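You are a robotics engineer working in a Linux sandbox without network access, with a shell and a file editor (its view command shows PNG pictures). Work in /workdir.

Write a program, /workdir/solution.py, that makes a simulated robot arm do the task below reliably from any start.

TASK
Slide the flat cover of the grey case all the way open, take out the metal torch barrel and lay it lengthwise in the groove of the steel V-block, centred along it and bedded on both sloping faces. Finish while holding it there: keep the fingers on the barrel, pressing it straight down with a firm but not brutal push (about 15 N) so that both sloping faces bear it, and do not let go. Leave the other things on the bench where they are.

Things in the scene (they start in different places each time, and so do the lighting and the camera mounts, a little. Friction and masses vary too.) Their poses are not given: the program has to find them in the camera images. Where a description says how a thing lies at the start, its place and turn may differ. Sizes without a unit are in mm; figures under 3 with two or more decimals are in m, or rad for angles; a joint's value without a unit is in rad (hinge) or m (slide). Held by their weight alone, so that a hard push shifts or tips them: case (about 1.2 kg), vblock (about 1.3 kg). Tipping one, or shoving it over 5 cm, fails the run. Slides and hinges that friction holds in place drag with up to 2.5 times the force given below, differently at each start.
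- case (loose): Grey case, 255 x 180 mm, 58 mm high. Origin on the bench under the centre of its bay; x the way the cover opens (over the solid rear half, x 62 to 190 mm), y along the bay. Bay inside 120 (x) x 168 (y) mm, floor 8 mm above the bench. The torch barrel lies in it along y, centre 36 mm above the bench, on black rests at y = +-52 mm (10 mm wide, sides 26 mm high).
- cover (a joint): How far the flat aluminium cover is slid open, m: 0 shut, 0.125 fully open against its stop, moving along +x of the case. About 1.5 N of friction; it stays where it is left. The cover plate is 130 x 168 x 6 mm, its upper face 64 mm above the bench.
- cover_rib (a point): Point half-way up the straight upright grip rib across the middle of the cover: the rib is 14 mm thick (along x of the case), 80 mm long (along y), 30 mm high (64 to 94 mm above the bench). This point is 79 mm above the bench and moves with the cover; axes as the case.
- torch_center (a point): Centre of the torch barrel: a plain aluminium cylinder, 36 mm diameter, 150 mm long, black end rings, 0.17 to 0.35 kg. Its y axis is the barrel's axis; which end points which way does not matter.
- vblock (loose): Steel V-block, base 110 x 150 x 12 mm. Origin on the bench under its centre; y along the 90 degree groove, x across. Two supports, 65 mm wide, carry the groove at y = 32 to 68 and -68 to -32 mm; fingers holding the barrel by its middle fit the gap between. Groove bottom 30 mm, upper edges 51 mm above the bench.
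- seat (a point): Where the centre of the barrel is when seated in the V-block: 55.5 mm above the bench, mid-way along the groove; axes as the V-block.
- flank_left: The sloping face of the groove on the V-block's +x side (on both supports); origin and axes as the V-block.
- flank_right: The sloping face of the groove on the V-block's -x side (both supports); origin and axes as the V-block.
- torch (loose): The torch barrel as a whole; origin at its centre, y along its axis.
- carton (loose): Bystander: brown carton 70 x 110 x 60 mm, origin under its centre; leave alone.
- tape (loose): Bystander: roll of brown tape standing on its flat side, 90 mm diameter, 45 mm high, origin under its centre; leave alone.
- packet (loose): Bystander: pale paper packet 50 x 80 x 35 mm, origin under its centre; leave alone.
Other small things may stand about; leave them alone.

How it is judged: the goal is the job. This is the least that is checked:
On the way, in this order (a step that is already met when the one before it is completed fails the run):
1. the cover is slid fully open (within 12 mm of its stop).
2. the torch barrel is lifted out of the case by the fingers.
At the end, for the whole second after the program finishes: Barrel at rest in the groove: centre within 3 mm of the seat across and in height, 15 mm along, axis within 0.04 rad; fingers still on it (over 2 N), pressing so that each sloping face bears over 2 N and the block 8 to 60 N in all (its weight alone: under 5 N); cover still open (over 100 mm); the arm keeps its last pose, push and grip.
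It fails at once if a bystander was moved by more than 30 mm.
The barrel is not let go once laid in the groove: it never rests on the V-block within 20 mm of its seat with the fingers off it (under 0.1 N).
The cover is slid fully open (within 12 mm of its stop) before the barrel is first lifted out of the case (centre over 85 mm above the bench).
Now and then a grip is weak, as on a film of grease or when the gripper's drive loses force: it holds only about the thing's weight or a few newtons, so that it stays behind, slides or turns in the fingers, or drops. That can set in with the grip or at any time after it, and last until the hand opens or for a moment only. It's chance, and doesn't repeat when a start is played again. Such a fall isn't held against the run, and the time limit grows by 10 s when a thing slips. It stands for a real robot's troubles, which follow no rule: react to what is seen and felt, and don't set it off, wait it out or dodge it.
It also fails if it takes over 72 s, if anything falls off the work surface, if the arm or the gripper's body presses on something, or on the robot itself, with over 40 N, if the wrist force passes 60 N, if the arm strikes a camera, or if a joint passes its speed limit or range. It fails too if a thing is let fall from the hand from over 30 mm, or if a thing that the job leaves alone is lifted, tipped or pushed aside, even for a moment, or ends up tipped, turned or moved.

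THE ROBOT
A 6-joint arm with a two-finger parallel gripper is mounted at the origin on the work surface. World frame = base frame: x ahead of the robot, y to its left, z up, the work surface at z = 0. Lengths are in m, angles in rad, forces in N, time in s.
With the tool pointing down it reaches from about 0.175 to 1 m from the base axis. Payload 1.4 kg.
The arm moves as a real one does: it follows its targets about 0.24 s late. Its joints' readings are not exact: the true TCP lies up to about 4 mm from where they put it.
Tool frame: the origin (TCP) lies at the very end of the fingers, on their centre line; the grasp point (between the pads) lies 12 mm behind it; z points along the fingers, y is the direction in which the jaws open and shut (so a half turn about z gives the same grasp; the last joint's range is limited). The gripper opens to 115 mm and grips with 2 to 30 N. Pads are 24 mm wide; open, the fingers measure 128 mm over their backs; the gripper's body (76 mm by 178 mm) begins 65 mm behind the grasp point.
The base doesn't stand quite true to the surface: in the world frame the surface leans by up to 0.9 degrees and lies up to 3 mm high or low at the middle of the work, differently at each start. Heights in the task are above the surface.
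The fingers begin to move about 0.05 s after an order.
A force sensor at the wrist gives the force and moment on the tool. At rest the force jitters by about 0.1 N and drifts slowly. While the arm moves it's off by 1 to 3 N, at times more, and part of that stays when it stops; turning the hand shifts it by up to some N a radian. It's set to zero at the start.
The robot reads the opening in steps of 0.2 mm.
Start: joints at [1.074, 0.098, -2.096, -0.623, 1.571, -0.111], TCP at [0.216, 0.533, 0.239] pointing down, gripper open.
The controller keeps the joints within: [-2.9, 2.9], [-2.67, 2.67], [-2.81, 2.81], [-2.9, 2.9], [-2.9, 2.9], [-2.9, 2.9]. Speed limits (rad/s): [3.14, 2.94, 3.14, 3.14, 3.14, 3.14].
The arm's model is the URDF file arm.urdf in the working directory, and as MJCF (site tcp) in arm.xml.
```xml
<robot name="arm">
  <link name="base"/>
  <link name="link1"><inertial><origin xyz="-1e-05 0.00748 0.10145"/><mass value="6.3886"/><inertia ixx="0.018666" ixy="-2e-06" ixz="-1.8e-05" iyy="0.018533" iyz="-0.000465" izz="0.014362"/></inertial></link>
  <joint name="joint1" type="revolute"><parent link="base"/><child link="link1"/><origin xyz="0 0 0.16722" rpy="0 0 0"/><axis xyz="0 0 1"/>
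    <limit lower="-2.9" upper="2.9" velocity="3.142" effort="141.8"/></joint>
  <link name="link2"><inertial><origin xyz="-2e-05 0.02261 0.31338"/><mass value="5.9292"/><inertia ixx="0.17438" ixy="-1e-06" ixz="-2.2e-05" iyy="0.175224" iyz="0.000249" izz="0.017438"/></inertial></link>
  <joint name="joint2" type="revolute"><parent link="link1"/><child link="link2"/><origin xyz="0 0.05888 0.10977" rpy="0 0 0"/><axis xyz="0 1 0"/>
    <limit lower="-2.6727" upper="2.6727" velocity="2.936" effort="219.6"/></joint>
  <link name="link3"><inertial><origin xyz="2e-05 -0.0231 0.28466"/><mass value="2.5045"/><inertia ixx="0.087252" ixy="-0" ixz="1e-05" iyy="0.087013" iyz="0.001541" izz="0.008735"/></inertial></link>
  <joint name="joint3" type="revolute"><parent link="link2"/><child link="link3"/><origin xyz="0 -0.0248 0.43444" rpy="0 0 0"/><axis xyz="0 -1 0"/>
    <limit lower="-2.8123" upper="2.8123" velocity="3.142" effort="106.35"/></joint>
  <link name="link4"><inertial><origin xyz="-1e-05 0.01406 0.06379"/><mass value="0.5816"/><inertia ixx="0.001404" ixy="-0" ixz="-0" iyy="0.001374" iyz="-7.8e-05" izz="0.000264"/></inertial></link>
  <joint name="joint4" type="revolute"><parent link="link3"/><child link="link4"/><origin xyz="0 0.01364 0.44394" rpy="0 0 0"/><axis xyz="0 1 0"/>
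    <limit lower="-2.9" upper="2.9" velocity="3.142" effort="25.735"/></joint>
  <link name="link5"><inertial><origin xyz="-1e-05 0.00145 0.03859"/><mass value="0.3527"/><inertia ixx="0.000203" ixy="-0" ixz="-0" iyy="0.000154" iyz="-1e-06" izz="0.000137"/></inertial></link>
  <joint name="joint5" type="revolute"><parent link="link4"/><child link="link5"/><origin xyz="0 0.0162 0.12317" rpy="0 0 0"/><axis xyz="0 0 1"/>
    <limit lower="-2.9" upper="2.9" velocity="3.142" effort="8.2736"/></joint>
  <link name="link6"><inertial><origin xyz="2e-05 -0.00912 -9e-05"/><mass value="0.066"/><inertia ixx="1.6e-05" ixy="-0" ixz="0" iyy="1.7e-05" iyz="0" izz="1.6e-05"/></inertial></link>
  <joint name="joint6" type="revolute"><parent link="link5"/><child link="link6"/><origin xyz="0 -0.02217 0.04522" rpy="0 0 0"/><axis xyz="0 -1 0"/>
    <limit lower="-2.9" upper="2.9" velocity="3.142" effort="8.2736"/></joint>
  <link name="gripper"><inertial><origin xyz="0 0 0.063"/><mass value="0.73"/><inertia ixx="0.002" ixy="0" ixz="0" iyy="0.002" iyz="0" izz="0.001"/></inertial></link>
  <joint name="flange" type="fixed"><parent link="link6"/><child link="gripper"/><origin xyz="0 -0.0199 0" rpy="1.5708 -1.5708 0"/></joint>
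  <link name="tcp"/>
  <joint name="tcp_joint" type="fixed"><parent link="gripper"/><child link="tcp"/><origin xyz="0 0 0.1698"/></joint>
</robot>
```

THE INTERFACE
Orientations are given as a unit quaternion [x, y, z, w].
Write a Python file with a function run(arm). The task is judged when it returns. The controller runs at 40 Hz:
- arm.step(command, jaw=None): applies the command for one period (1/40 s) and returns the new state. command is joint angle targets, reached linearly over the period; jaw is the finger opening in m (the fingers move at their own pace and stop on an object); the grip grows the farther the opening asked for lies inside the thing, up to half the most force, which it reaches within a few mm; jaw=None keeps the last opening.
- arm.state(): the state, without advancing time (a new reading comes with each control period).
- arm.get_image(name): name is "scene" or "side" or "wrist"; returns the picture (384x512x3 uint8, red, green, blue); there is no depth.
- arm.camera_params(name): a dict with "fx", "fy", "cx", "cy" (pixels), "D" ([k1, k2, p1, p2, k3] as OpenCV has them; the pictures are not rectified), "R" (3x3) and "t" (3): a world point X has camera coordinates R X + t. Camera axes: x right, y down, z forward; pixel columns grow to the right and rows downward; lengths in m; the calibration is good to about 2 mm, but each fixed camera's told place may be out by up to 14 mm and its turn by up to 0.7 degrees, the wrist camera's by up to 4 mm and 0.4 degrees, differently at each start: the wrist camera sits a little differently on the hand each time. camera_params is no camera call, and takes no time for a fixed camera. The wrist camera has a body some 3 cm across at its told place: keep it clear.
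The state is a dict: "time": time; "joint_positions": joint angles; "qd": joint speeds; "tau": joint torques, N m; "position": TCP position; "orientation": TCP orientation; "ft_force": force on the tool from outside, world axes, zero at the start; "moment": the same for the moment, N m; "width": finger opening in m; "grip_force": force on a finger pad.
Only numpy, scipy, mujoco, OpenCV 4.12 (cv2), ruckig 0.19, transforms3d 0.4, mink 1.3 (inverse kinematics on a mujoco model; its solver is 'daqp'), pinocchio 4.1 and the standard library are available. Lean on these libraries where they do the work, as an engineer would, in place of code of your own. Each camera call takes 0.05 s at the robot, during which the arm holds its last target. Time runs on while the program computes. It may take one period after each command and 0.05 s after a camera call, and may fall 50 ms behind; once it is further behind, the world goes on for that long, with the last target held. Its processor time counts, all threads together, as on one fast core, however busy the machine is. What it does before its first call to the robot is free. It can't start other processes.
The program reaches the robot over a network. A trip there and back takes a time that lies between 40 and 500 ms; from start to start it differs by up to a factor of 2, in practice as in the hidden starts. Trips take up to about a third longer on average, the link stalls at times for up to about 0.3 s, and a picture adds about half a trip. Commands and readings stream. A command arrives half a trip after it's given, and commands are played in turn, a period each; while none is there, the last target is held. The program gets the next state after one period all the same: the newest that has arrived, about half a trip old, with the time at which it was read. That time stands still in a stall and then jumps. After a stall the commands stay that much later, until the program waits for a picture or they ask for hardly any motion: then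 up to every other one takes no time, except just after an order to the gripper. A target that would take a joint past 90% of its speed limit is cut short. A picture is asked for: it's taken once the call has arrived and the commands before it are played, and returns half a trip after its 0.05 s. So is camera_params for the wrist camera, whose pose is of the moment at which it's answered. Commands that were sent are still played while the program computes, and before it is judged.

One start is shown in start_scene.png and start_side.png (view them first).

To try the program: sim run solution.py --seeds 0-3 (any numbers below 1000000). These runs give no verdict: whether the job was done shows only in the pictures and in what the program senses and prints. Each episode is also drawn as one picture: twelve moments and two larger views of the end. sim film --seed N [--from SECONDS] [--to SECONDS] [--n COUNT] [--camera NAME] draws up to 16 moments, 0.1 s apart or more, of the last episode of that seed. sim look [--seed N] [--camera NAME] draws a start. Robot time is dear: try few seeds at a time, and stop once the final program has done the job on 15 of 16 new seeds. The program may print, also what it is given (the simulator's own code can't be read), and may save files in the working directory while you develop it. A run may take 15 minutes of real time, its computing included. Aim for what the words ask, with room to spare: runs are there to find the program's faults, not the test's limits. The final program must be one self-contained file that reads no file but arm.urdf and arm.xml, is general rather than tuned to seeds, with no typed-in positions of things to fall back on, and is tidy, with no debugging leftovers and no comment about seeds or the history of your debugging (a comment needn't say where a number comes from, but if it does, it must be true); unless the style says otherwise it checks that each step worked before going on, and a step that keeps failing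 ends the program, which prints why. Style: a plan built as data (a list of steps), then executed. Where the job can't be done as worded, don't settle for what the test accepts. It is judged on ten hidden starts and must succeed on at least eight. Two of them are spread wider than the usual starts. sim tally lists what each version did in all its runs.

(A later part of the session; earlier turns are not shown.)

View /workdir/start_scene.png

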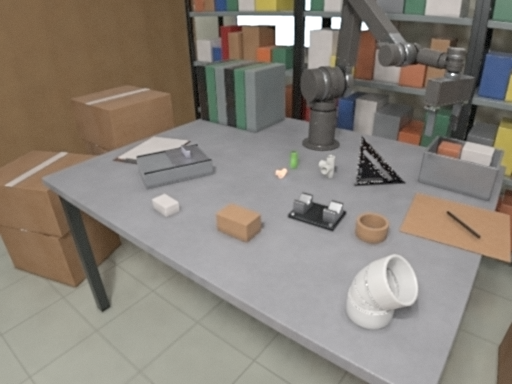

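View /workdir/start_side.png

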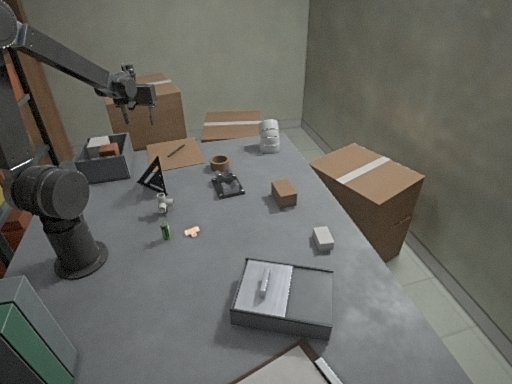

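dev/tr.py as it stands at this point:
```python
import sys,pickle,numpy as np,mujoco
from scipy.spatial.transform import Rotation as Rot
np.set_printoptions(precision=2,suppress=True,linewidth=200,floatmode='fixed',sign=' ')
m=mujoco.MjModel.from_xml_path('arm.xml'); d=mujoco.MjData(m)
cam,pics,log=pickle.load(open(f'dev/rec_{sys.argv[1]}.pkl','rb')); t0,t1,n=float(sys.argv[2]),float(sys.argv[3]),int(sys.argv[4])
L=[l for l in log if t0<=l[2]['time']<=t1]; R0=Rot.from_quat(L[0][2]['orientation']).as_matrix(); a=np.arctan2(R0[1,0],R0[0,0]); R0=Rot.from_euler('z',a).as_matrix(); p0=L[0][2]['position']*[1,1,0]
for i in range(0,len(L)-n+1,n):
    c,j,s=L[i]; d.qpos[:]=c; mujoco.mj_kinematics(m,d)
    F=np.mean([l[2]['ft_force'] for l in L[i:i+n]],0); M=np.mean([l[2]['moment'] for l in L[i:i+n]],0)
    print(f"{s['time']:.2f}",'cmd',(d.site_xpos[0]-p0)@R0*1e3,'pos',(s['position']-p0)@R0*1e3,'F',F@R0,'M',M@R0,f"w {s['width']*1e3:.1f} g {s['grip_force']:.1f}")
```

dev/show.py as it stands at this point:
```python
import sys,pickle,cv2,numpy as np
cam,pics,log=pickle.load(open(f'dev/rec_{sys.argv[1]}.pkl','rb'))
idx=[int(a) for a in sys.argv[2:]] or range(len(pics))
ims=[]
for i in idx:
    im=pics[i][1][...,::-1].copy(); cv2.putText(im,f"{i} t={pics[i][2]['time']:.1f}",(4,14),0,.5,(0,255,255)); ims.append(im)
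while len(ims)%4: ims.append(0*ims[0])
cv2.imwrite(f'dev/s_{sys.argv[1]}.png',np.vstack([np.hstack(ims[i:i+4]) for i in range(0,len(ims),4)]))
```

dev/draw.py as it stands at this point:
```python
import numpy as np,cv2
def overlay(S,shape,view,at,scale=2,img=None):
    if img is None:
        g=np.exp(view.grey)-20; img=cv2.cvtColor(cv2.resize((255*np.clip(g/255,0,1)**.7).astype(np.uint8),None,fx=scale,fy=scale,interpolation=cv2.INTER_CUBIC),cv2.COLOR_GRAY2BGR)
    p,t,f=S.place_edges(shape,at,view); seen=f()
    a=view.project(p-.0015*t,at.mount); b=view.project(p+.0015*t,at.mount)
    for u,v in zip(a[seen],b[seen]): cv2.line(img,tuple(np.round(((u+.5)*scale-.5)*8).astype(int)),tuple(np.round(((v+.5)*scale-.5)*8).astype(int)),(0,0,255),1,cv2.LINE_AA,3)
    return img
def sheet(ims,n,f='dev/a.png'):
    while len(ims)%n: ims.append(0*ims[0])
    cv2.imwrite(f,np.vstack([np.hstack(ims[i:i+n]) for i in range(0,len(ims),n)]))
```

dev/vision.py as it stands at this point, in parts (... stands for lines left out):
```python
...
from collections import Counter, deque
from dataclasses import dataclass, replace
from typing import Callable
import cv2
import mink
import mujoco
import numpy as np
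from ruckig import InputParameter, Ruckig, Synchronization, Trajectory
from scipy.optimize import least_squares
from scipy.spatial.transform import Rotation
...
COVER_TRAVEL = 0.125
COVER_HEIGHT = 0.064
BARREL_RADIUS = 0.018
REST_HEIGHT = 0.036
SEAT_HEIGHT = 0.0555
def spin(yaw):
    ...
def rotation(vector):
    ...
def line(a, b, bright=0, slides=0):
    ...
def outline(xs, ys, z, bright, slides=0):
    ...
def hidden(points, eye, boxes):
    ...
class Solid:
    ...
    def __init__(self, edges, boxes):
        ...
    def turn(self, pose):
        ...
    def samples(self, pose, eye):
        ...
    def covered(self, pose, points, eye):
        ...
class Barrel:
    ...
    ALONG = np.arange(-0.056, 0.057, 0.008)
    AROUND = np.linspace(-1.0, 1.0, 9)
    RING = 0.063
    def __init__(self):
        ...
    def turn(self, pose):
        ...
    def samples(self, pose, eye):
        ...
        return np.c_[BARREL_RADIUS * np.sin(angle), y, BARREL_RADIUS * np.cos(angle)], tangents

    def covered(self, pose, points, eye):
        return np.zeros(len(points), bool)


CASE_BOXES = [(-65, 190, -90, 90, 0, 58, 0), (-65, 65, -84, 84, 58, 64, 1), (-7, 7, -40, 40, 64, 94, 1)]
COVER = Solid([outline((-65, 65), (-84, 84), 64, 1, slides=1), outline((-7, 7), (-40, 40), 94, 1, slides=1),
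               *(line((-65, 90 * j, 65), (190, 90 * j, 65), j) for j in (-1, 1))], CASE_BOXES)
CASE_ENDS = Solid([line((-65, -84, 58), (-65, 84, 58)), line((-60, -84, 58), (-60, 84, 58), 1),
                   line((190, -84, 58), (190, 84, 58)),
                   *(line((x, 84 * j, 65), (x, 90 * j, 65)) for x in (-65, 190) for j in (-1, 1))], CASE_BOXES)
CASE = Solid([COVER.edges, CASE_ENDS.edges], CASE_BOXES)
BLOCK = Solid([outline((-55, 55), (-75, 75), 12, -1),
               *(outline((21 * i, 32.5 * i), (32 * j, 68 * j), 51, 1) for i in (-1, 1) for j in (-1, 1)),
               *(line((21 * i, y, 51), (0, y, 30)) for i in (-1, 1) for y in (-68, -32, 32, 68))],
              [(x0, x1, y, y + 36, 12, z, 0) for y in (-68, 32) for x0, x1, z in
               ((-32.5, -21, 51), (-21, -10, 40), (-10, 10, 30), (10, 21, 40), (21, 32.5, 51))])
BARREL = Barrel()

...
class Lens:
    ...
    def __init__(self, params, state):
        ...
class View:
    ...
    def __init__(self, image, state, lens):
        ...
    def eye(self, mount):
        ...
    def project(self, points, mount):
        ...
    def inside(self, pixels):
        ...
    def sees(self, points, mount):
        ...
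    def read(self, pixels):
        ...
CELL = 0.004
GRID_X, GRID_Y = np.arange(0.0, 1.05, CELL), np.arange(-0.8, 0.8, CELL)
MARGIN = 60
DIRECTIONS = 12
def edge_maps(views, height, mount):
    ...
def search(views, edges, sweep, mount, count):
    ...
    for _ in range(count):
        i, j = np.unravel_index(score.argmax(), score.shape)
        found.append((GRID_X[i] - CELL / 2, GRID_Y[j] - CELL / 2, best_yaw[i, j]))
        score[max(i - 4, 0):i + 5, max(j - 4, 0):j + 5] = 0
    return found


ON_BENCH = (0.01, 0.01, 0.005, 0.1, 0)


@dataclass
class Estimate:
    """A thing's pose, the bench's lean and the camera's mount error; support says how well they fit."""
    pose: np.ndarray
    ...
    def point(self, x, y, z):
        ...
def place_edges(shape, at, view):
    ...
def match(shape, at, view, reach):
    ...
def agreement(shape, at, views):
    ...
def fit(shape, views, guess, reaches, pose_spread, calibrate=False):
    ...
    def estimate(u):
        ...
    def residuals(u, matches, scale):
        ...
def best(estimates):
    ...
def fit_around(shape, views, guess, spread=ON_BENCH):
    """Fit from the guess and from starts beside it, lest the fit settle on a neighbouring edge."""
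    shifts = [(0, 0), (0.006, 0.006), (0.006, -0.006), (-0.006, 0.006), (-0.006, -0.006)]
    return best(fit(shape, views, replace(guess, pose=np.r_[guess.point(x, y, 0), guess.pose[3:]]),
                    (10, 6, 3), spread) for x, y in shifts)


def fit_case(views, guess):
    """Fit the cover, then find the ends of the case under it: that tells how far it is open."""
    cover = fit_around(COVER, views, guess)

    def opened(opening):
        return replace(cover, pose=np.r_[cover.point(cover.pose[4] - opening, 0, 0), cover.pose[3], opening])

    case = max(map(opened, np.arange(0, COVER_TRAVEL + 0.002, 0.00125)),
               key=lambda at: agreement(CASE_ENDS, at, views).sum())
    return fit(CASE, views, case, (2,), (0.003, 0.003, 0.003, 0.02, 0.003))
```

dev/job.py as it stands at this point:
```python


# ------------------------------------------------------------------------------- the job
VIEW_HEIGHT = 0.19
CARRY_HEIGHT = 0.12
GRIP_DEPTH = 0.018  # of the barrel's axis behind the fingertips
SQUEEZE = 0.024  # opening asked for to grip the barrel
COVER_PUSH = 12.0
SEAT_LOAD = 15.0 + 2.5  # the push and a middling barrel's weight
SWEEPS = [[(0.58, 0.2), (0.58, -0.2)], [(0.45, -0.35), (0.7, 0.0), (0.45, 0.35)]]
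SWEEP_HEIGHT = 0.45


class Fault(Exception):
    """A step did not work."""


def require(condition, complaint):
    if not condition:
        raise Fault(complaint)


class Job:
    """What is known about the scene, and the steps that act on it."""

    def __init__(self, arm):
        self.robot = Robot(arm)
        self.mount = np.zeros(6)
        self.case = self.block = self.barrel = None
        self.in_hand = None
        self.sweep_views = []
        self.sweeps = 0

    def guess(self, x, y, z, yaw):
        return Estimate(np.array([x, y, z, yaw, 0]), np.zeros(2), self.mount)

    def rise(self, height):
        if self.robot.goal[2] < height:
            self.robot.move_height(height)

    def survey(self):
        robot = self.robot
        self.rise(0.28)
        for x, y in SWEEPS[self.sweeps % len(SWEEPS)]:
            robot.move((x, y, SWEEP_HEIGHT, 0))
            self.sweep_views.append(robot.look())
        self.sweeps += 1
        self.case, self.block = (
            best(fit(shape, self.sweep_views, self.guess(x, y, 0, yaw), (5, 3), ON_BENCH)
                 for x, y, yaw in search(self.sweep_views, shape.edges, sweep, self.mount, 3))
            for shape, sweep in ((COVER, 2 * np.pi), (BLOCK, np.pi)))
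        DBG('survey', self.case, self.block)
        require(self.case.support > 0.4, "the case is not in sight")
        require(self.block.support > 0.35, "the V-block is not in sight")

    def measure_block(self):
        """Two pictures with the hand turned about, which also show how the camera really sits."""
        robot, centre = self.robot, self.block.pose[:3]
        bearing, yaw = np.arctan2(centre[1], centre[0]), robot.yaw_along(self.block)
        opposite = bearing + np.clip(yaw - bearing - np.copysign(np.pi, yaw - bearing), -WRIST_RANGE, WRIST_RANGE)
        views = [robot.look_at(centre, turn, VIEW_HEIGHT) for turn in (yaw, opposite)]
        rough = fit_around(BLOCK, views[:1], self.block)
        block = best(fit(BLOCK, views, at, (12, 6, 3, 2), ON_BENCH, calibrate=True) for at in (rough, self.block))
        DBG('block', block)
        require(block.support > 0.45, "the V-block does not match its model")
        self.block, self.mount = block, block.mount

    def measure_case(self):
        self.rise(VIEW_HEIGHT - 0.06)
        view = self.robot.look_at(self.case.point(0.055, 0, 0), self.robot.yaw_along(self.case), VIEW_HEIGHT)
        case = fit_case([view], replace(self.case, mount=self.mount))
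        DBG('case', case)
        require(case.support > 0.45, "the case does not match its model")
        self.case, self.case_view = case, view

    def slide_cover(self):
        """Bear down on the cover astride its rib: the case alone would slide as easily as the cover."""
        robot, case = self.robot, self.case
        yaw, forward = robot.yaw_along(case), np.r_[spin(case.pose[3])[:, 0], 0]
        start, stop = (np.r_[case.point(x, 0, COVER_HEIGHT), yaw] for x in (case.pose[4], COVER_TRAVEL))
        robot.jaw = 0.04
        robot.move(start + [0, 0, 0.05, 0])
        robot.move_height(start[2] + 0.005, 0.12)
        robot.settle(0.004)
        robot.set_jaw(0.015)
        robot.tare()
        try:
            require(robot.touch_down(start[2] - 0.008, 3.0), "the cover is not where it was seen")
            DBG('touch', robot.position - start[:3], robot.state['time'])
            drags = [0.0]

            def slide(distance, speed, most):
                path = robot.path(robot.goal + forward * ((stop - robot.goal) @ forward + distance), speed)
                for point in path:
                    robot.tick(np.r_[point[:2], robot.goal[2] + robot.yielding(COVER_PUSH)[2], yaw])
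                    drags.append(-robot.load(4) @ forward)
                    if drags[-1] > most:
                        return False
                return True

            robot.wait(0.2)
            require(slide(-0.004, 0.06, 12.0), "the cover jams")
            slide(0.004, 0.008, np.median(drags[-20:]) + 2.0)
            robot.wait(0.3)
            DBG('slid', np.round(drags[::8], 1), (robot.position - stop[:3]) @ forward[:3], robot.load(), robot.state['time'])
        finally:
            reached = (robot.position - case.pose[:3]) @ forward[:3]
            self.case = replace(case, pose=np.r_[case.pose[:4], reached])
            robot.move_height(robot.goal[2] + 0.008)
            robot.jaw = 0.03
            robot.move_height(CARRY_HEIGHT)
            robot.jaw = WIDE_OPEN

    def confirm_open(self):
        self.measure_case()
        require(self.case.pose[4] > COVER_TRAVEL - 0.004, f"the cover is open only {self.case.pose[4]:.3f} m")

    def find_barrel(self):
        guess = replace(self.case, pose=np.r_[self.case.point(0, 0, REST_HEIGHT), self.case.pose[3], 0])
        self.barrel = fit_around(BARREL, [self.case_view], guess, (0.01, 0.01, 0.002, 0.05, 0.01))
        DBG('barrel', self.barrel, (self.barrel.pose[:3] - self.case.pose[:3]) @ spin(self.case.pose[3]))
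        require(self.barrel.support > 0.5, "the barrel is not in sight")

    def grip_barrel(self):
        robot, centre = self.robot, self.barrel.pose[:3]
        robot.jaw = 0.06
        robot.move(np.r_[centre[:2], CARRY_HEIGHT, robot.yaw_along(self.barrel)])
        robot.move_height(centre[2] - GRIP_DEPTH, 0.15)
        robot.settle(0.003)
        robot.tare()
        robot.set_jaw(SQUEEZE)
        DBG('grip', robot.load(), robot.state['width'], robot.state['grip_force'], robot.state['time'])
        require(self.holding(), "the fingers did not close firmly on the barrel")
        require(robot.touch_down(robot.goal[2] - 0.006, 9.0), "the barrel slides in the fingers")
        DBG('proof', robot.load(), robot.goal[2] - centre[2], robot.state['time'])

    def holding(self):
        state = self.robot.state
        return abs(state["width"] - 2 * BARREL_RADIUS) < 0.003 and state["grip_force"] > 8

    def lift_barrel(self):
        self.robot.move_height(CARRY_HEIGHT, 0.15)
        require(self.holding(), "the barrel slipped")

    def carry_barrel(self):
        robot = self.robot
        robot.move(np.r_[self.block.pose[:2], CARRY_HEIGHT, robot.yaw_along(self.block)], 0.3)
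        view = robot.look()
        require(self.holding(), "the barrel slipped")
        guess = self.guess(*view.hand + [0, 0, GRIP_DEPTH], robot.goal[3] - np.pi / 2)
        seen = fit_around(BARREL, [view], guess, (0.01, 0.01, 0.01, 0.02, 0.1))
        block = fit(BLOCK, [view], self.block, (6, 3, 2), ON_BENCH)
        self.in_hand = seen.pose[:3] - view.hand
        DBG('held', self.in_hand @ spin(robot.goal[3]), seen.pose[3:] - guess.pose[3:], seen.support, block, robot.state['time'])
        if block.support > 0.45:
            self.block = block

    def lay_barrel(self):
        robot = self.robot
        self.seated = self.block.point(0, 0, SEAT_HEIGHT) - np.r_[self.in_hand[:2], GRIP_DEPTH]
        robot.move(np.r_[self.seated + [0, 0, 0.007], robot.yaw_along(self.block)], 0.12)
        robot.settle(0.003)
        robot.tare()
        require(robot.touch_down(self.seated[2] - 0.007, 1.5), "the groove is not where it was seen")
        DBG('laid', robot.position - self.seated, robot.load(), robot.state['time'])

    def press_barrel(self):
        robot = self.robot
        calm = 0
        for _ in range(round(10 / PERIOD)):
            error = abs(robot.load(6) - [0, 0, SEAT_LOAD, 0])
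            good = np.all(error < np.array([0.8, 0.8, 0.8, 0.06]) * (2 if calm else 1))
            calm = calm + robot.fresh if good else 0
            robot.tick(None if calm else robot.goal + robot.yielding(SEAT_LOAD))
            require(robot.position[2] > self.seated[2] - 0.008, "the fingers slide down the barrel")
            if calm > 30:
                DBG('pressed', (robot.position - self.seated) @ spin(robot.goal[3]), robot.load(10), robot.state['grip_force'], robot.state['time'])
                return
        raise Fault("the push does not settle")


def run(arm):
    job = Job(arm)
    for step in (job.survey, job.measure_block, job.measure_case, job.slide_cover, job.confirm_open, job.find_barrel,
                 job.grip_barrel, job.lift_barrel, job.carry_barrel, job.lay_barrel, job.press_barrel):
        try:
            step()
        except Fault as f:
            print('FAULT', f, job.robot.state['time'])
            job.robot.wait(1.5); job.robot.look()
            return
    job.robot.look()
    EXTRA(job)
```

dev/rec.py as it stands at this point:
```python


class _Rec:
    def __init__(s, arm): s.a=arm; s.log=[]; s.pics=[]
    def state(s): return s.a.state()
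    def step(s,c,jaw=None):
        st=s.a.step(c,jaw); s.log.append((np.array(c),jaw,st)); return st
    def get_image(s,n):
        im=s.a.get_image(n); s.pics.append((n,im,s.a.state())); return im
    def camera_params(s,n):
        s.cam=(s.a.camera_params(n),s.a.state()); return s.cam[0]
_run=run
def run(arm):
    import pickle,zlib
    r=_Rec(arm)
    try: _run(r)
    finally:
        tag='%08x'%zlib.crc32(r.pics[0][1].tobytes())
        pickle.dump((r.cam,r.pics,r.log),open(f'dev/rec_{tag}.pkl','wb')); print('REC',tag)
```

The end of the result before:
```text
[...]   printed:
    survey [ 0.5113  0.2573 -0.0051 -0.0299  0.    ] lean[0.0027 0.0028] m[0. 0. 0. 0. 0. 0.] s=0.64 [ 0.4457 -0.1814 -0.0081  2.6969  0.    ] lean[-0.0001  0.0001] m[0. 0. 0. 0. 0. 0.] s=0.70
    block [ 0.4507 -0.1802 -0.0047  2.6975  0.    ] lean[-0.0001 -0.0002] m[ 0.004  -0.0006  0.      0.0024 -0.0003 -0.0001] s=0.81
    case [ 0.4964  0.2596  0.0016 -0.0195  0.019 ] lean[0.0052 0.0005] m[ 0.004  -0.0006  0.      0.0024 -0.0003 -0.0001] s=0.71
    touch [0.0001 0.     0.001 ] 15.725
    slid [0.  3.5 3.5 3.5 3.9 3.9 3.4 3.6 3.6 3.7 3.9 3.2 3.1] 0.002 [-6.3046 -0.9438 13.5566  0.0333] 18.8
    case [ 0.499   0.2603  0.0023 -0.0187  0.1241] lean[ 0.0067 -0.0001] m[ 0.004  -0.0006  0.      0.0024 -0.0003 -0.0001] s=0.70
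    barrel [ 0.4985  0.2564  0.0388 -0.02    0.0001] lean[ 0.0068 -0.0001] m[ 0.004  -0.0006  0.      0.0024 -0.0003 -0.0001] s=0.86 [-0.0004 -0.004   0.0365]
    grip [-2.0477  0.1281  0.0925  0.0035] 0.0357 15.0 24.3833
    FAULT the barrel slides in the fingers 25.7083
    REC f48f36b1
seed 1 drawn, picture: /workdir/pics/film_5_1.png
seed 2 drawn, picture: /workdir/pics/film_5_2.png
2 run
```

```bash
cd /workdir; ls dev; python dev/tr.py f48f36b1 23.5 27.5 4; python dev/show.py f48f36b1; cat > dev/t3.py <<'E'
import sys; sys.path.insert(0,'dev')
from vision import *
import vision as S, pickle,time
from draw import *
np.set_printoptions(precision=4,suppress=True,linewidth=200)
cam,pics,log=pickle.load(open('dev/rec_19faaa5c.pkl','rb'))
lens=Lens(*cam); vs=[View(p[1],p[2],lens) for p in pics]
m=np.array([0.0028,0.0029,0,0.0019,0.0014,0.0003])
g=Estimate(np.array([0.5677,-0.1879,-0.0052,0.041,0]),np.array([-.0016,.0024]),m)
ims=[overlay(S,COVER,vs[1],replace(g,mount=0*m)),overlay(S,COVER,vs[4],g)]
c=fit_around(COVER,[vs[4]],g); print(c); ims.append(overlay(S,COVER,vs[4],c))
c=fit(COVER,[vs[4]],replace(g,pose=np.array([.5702,-.1925,.003,.036,0])),(6,3),ON_BENCH); print(c); ims.append(overlay(S,COVER,vs[4],c))
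sheet(ims,2)
E
python dev/t3.py
```

View /workdir/dev/a.png

View /workdir/dev/s_f48f36b1.png

```text
a.png
dbg.py
draw.py
explore.py
extra.py
geo.py
job.py
look_scene_10.png
look_scene_11.png
look_scene_12.png
look_scene_13.png
look_scene_2.png
look_scene_3.png
look_scene_4.png
look_scene_5.png
look_scene_6.png
look_scene_7.png
look_scene_8.png
look_scene_9.png
look_side_10.png
look_side_11.png
look_side_12.png
look_side_13.png
look_side_2.png
look_side_3.png
look_side_4.png
look_side_5.png
look_side_6.png
look_side_7.png
look_side_8.png
look_side_9.png
m_scene.png
m_side.png
motion.py
probe.py
probe_0.pkl
rec.py
rec_19faaa5c.pkl
rec_9926a9c4.pkl
rec_ded79db6.pkl
rec_f48f36b1.pkl
s_9926a9c4.png
s_ded79db6.png
show.py
t1.py
t2.py
tr.py
vision.py
x.py
23.51 cmd [-0.36  1.32 20.78] pos [  0.00   0.00  26.41] F [ 0.17 -0.16  0.01] M [-0.00 -0.02 -0.00] w 60.0 g 0.0
23.61 cmd [-0.36  1.32 20.78] pos [-0.21  0.68 23.37] F [-0.02 -0.16  0.11] M [ 0.00 -0.02  0.00] w 60.0 g 0.0
23.71 cmd [-0.36  1.32 20.78] pos [-0.52  1.55 23.03] F [ 0.03 -0.33  0.34] M [-0.00 -0.02  0.00] w 60.0 g 0.0
23.81 cmd [-0.36  1.32 20.78] pos [-0.63  1.88 22.81] F [ 0.24 -0.39  0.50] M [-0.01 -0.02  0.00] w 60.0 g 0.0
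23.91 cmd [-0.36  1.32 20.78] pos [-0.57  1.79 22.22] F [ 0.15 -0.45  0.38] M [-0.00 -0.02  0.00] w 60.0 g 0.0
24.01 cmd [-0.36  1.32 20.78] pos [-0.48  1.61 21.62] F [ 0.03 -0.29  0.30] M [-0.01 -0.02  0.00] w 60.0 g 0.0
24.11 cmd [-0.36  1.32 20.78] pos [-0.41  1.48 21.23] F [-0.10 -0.14  0.47] M [-0.01 -0.02  0.00] w 60.0 g 0.0
24.21 cmd [-0.36  1.32 20.78] pos [-0.38  1.41 21.02] F [-0.05 -0.12  0.46] M [-0.01 -0.01 -0.00] w 57.5 g 0.0
24.31 cmd [-0.36  1.32 20.78] pos [-0.37  1.38 20.92] F [ 0.01 -1.32  0.37] M [-0.23 -0.02 -0.00] w 44.1 g 0.0
24.41 cmd [-0.36  1.32 20.75] pos [-0.37  1.38 20.88] F [ 0.02 -0.16  0.52] M [-0.01 -0.01 -0.00] w 35.7 g 15.0
24.51 cmd [-0.36  1.32 20.09] pos [-0.38  1.39 20.87] F [ 0.11 -0.27  0.74] M [-0.03 -0.02 -0.00] w 35.7 g 15.0
24.60 cmd [-0.36  1.32 19.39] pos [-0.38  1.39 20.87] F [ 0.54 -1.26  2.32] M [-0.21 -0.09  0.00] w 35.7 g 15.0
24.71 cmd [-0.36  1.32 18.69] pos [-0.42  1.50 20.81] F [ 1.30 -2.45  5.34] M [-0.42 -0.22  0.00] w 35.7 g 15.0
24.81 cmd [-0.36  1.32 17.99] pos [-0.49  1.77 20.66] F [ 1.83 -2.05  6.30] M [-0.34 -0.33 -0.00] w 35.7 g 15.0
24.91 cmd [-0.36  1.32 17.29] pos [-0.50  2.11 20.30] F [ 1.94 -1.38  6.69] M [-0.23 -0.35 -0.00] w 35.7 g 15.0
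25.01 cmd [-0.36  1.32 16.59] pos [-0.52  2.50 19.90] F [ 1.52 -1.47  7.10] M [-0.22 -0.27  0.01] w 35.7 g 15.0
25.06 cmd [-0.36  1.32 15.89] pos [-0.59  2.62 19.67] F [ 1.21 -1.68  7.10] M [-0.25 -0.21  0.02] w 35.7 g 15.0
25.21 cmd [-0.36  1.32 15.19] pos [-0.73  2.67 18.74] F [ 0.20 -1.62  6.92] M [-0.25 -0.05  0.02] w 35.7 g 15.0
25.31 cmd [-0.36  1.32 14.78] pos [-0.75  2.67 18.10] F [ 0.14 -1.59  6.39] M [-0.22 -0.03  0.02] w 35.7 g 15.0
25.41 cmd [-0.36  1.32 14.78] pos [-0.75  2.66 17.53] F [-0.01 -1.50  6.07] M [-0.16 -0.01  0.01] w 35.7 g 15.0
25.51 cmd [-0.36  1.32 14.78] pos [-0.73  2.62 16.89] F [ 0.02 -0.94  5.60] M [-0.09 -0.00  0.02] w 35.5 g 15.0
25.61 cmd [-0.36  1.32 14.78] pos [-0.70  2.55 16.28] F [-0.20 -0.50  4.93] M [-0.03  0.04  0.01] w 35.5 g 14.9
25.71 cmd [-0.36  1.32 14.78] pos [-0.64  2.39 15.83] F [-0.45 -0.19  4.37] M [ 0.02  0.08  0.01] w 35.3 g 14.9
25.81 cmd [-0.36  1.32 14.78] pos [-0.60  2.28 15.57] F [-0.54  0.00  3.93] M [ 0.04  0.09  0.01] w 35.3 g 14.8
25.91 cmd [-0.36  1.32 14.78] pos [-0.57  2.20 15.40] F [-0.55  0.13  3.75] M [ 0.06  0.10  0.01] w 35.1 g 14.8
26.01 cmd [-0.36  1.32 14.78] pos [-0.55  2.16 15.32] F [-0.69  0.16  3.69] M [ 0.05  0.12  0.01] w 35.1 g 14.8
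26.11 cmd [-0.36  1.32 14.78] pos [-0.53  2.09 15.25] F [-1.13  0.77  3.09] M [ 0.17  0.21 -0.01] w 35.1 g 14.8
26.21 cmd [-0.36  1.32 14.78] pos [-0.50  1.96 15.16] F [-1.18  0.73  2.90] M [ 0.18  0.22 -0.00] w 35.1 g 14.8
26.31 cmd [-0.36  1.32 14.78] pos [-0.38  1.67 14.95] F [-1.13  0.61  2.71] M [ 0.19  0.22  0.00] w 35.1 g 14.8
26.41 cmd [-0.36  1.32 14.78] pos [-0.32  1.52 14.85] F [-1.06  0.76  2.82] M [ 0.21  0.21  0.01] w 35.1 g 14.8
26.51 cmd [-0.36  1.32 14.78] pos [-0.31  1.52 14.85] F [-1.09  0.75  2.81] M [ 0.21  0.20  0.00] w 35.1 g 14.8
26.61 cmd [-0.36  1.32 14.78] pos [-0.31  1.51 14.85] F [-1.10  0.81  2.81] M [ 0.21  0.21  0.01] w 35.1 g 14.8
26.71 cmd [-0.36  1.32 14.78] pos [-0.28  1.44 14.80] F [-0.96  0.81  2.81] M [ 0.21  0.21  0.01] w 35.1 g 14.8
26.81 cmd [-0.36  1.32 14.78] pos [-0.26  1.39 14.77] F [-0.95  0.79  2.84] M [ 0.23  0.21  0.01] w 35.1 g 14.8
26.91 cmd [-0.36  1.32 14.78] pos [-0.26  1.39 14.77] F [-0.98  0.76  2.90] M [ 0.22  0.20  0.01] w 35.1 g 14.8
27.01 cmd [-0.36  1.32 14.78] pos [-0.26  1.39 14.77] F [-0.99  0.78  2.91] M [ 0.22  0.21  0.01] w 35.1 g 14.8
27.11 cmd [-0.36  1.32 14.78] pos [-0.26  1.39 14.77] F [-0.85  0.91  2.75] M [ 0.24  0.19  0.01] w 35.1 g 14.8
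Estimate(pose=array([ 0.5692, -0.1893, -0.0043,  0.0327,  0.    ]), lean=array([-0.0021,  0.0046]), mount=array([0.0028, 0.0029, 0.    , 0.0019, 0.0014, 0.0003]), support=np.float64(0.5463472312109174))
Estimate(pose=array([ 0.5711, -0.1923,  0.0019,  0.0322,  0.    ]), lean=array([-0.0008,  0.0016]), mount=array([0.0028, 0.0029, 0.    , 0.0019, 0.0014, 0.0003]), support=np.float64(0.681497007072436))
```

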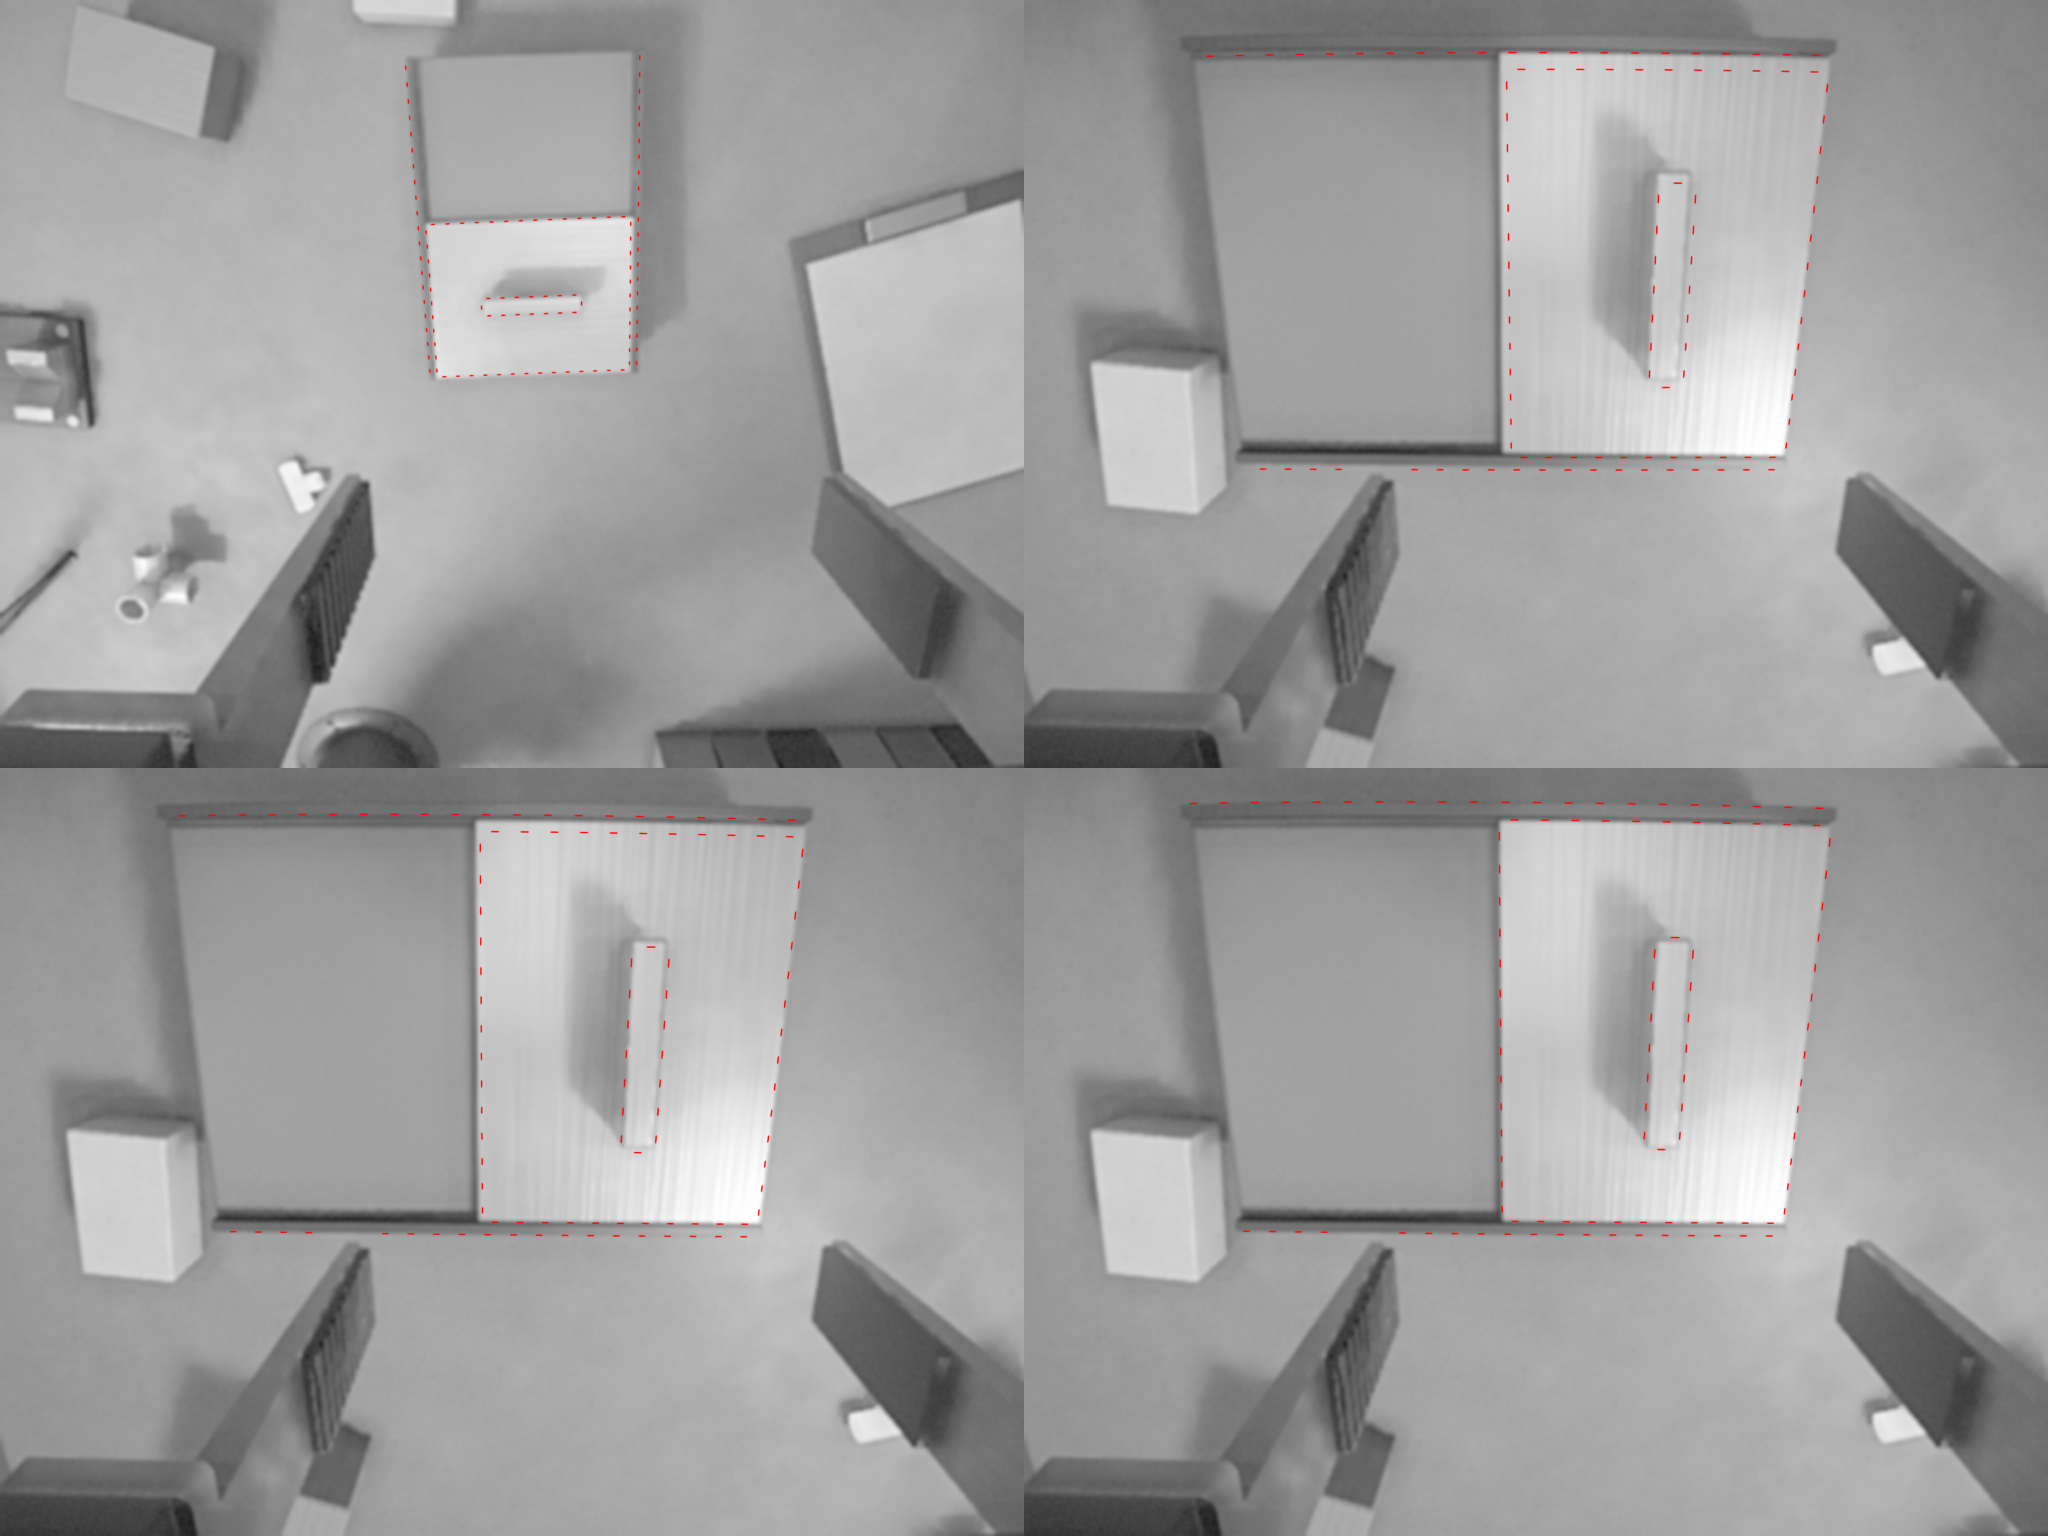

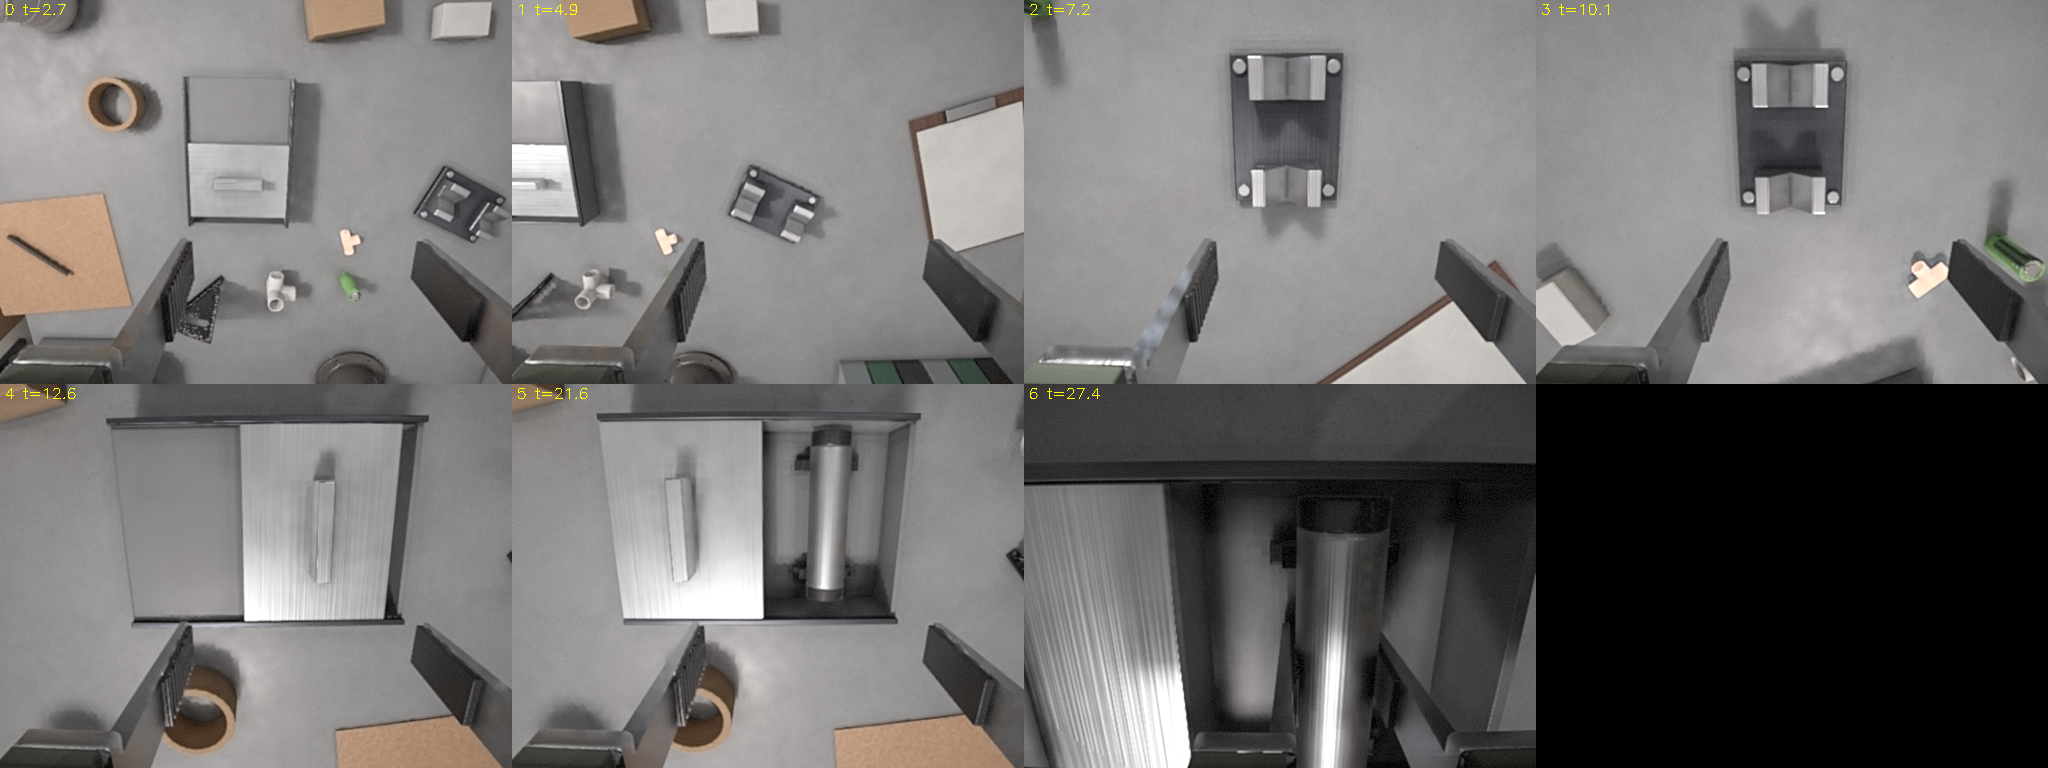

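```bash
cd /workdir; python - <<'E'
s=open('dev/vision.py').read()
a=s.index("COVER = Solid("); b=s.index("BLOCK = Solid(")
s=s[:a]+'''PLATE_EDGES = outline((-65, 65), (-84, 84), 64, 1, slides=1)
RIB_EDGES = outline((-7, 7), (-40, 40), 94, 1, slides=1)
RAIL_EDGES = np.vstack([line((-65, 90 * j, 65), (190, 90 * j, 65), j) for j in (-1, 1)])
END_EDGES = np.vstack([line((-65, -84, 58), (-65, 84, 58)), line((-60, -84, 58), (-60, 84, 58), 1),
                       line((190, -84, 58), (190, 84, 58)),
                       *(line((x, 84 * j, 65), (x, 90 * j, 65)) for x in (-65, 190) for j in (-1, 1))])
PLATE = Solid([PLATE_EDGES], CASE_BOXES)
CASE_TOP = Solid([PLATE_EDGES, RIB_EDGES, RAIL_EDGES], CASE_BOXES)
CASE_BODY = Solid([RAIL_EDGES, END_EDGES], CASE_BOXES)
CASE = Solid([PLATE_EDGES, RIB_EDGES, RAIL_EDGES, END_EDGES], CASE_BOXES)
'''+s[b:]
s=s.replace("fit_around(COVER, views, guess)","fit_around(PLATE, views, guess)").replace("agreement(CASE_ENDS, at, views).sum()","(agreement(CASE_BODY, at, views) - 0.3).sum()")
s=s.replace("(10, 6, 3), spread) for x, y in shifts)","(14, 7, 3), spread) for x, y in shifts)").replace("ON_BENCH = (0.01, 0.01, 0.005, 0.1, 0)","ON_BENCH = (0.01, 0.01, 0.008, 0.1, 0)")
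open('dev/vision.py','w').write(s)
j=open('dev/job.py').read().replace("(COVER, 2 * np.pi)","(CASE_TOP, 2 * np.pi)").replace("GRIP_DEPTH = 0.018","GRIP_DEPTH = 0.012")
open('dev/job.py','w').write(j)
E
cat > dev/t4.py <<'E'
import sys; sys.path.insert(0,'dev')
from vision import *
import vision as S, pickle,time
from draw import *
np.set_printoptions(precision=4,suppress=True,linewidth=200)
rng=np.random.default_rng(0)
for tag,m,cases in [('19faaa5c',[0.0028,0.0029,0,0.0019,0.0014,0.0003],[(4,[0.5677,-0.1879,-0.0052,0.041,0]),(5,[0.5677,-0.1879,-0.0052,0.041,0.008])]),
  ('f48f36b1',[0.004,-0.0006,0,0.0024,-0.0003,0],[(4,[0.5113,0.2573,-0.0051,-0.0299,0]),(5,[0.4964,0.2596,0.0016,-0.0195,.127])]),
  ('9926a9c4',[0.0035,0.0001,0.0007,0.0013,0.0012,0.0004],[(4,[0.4694,0.0907,0.0006,6.0236,0]),(5,[0.447,0.0963,0.0041,6.027,.13])])]:
    cam,pics,log=pickle.load(open(f'dev/rec_{tag}.pkl','rb')); lens=Lens(*cam)
    for i,p in cases:
        v=View(pics[i][1],pics[i][2],lens); R=[]
        for k in range(12):
            g=Estimate(np.array(p)+rng.normal(size=5)*[.004,.004,.004,.02,0],np.zeros(2),np.array(m))
            c=fit_case([v],g); R.append(np.r_[c.pose,c.lean,c.support])
        print(tag,i,np.mean(R,0),'spread',np.ptp(R,axis=0))
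E
OPENBLAS_NUM_THREADS=1 python dev/t4.py
```

```text
19faaa5c 4 [ 0.5691 -0.1923  0.0021  0.0325  0.0021  0.0013 -0.0005  0.7123] spread [0.     0.     0.     0.0001 0.     0.0001 0.0001 0.0019]
19faaa5c 5 [ 0.5703 -0.1924  0.0029  0.0359  0.0074 -0.0002  0.0003  0.7472] spread [0.     0.     0.     0.0001 0.     0.0001 0.0001 0.0006]
f48f36b1 4 [ 0.4965  0.2596  0.0016 -0.0194  0.0191  0.003  -0.0022  0.7144] spread [0.     0.     0.     0.0001 0.     0.0001 0.0001 0.0009]
f48f36b1 5 [ 0.4991  0.26    0.0027 -0.0186  0.1239  0.0021 -0.0001  0.6792] spread [0.001  0.0022 0.0031 0.0011 0.0012 0.0003 0.003  0.2193]
9926a9c4 4 [ 0.4472  0.0964  0.0041  6.0268  0.0279  0.003  -0.0002  0.7661] spread [0.     0.     0.     0.     0.     0.0001 0.0001 0.0011]
9926a9c4 5 [0.4681 0.0916 0.0042 6.024  0.1097 0.0019 0.0001 0.7473] spread [0.     0.     0.0001 0.0001 0.0001 0.0001 0.0003 0.0007]
```

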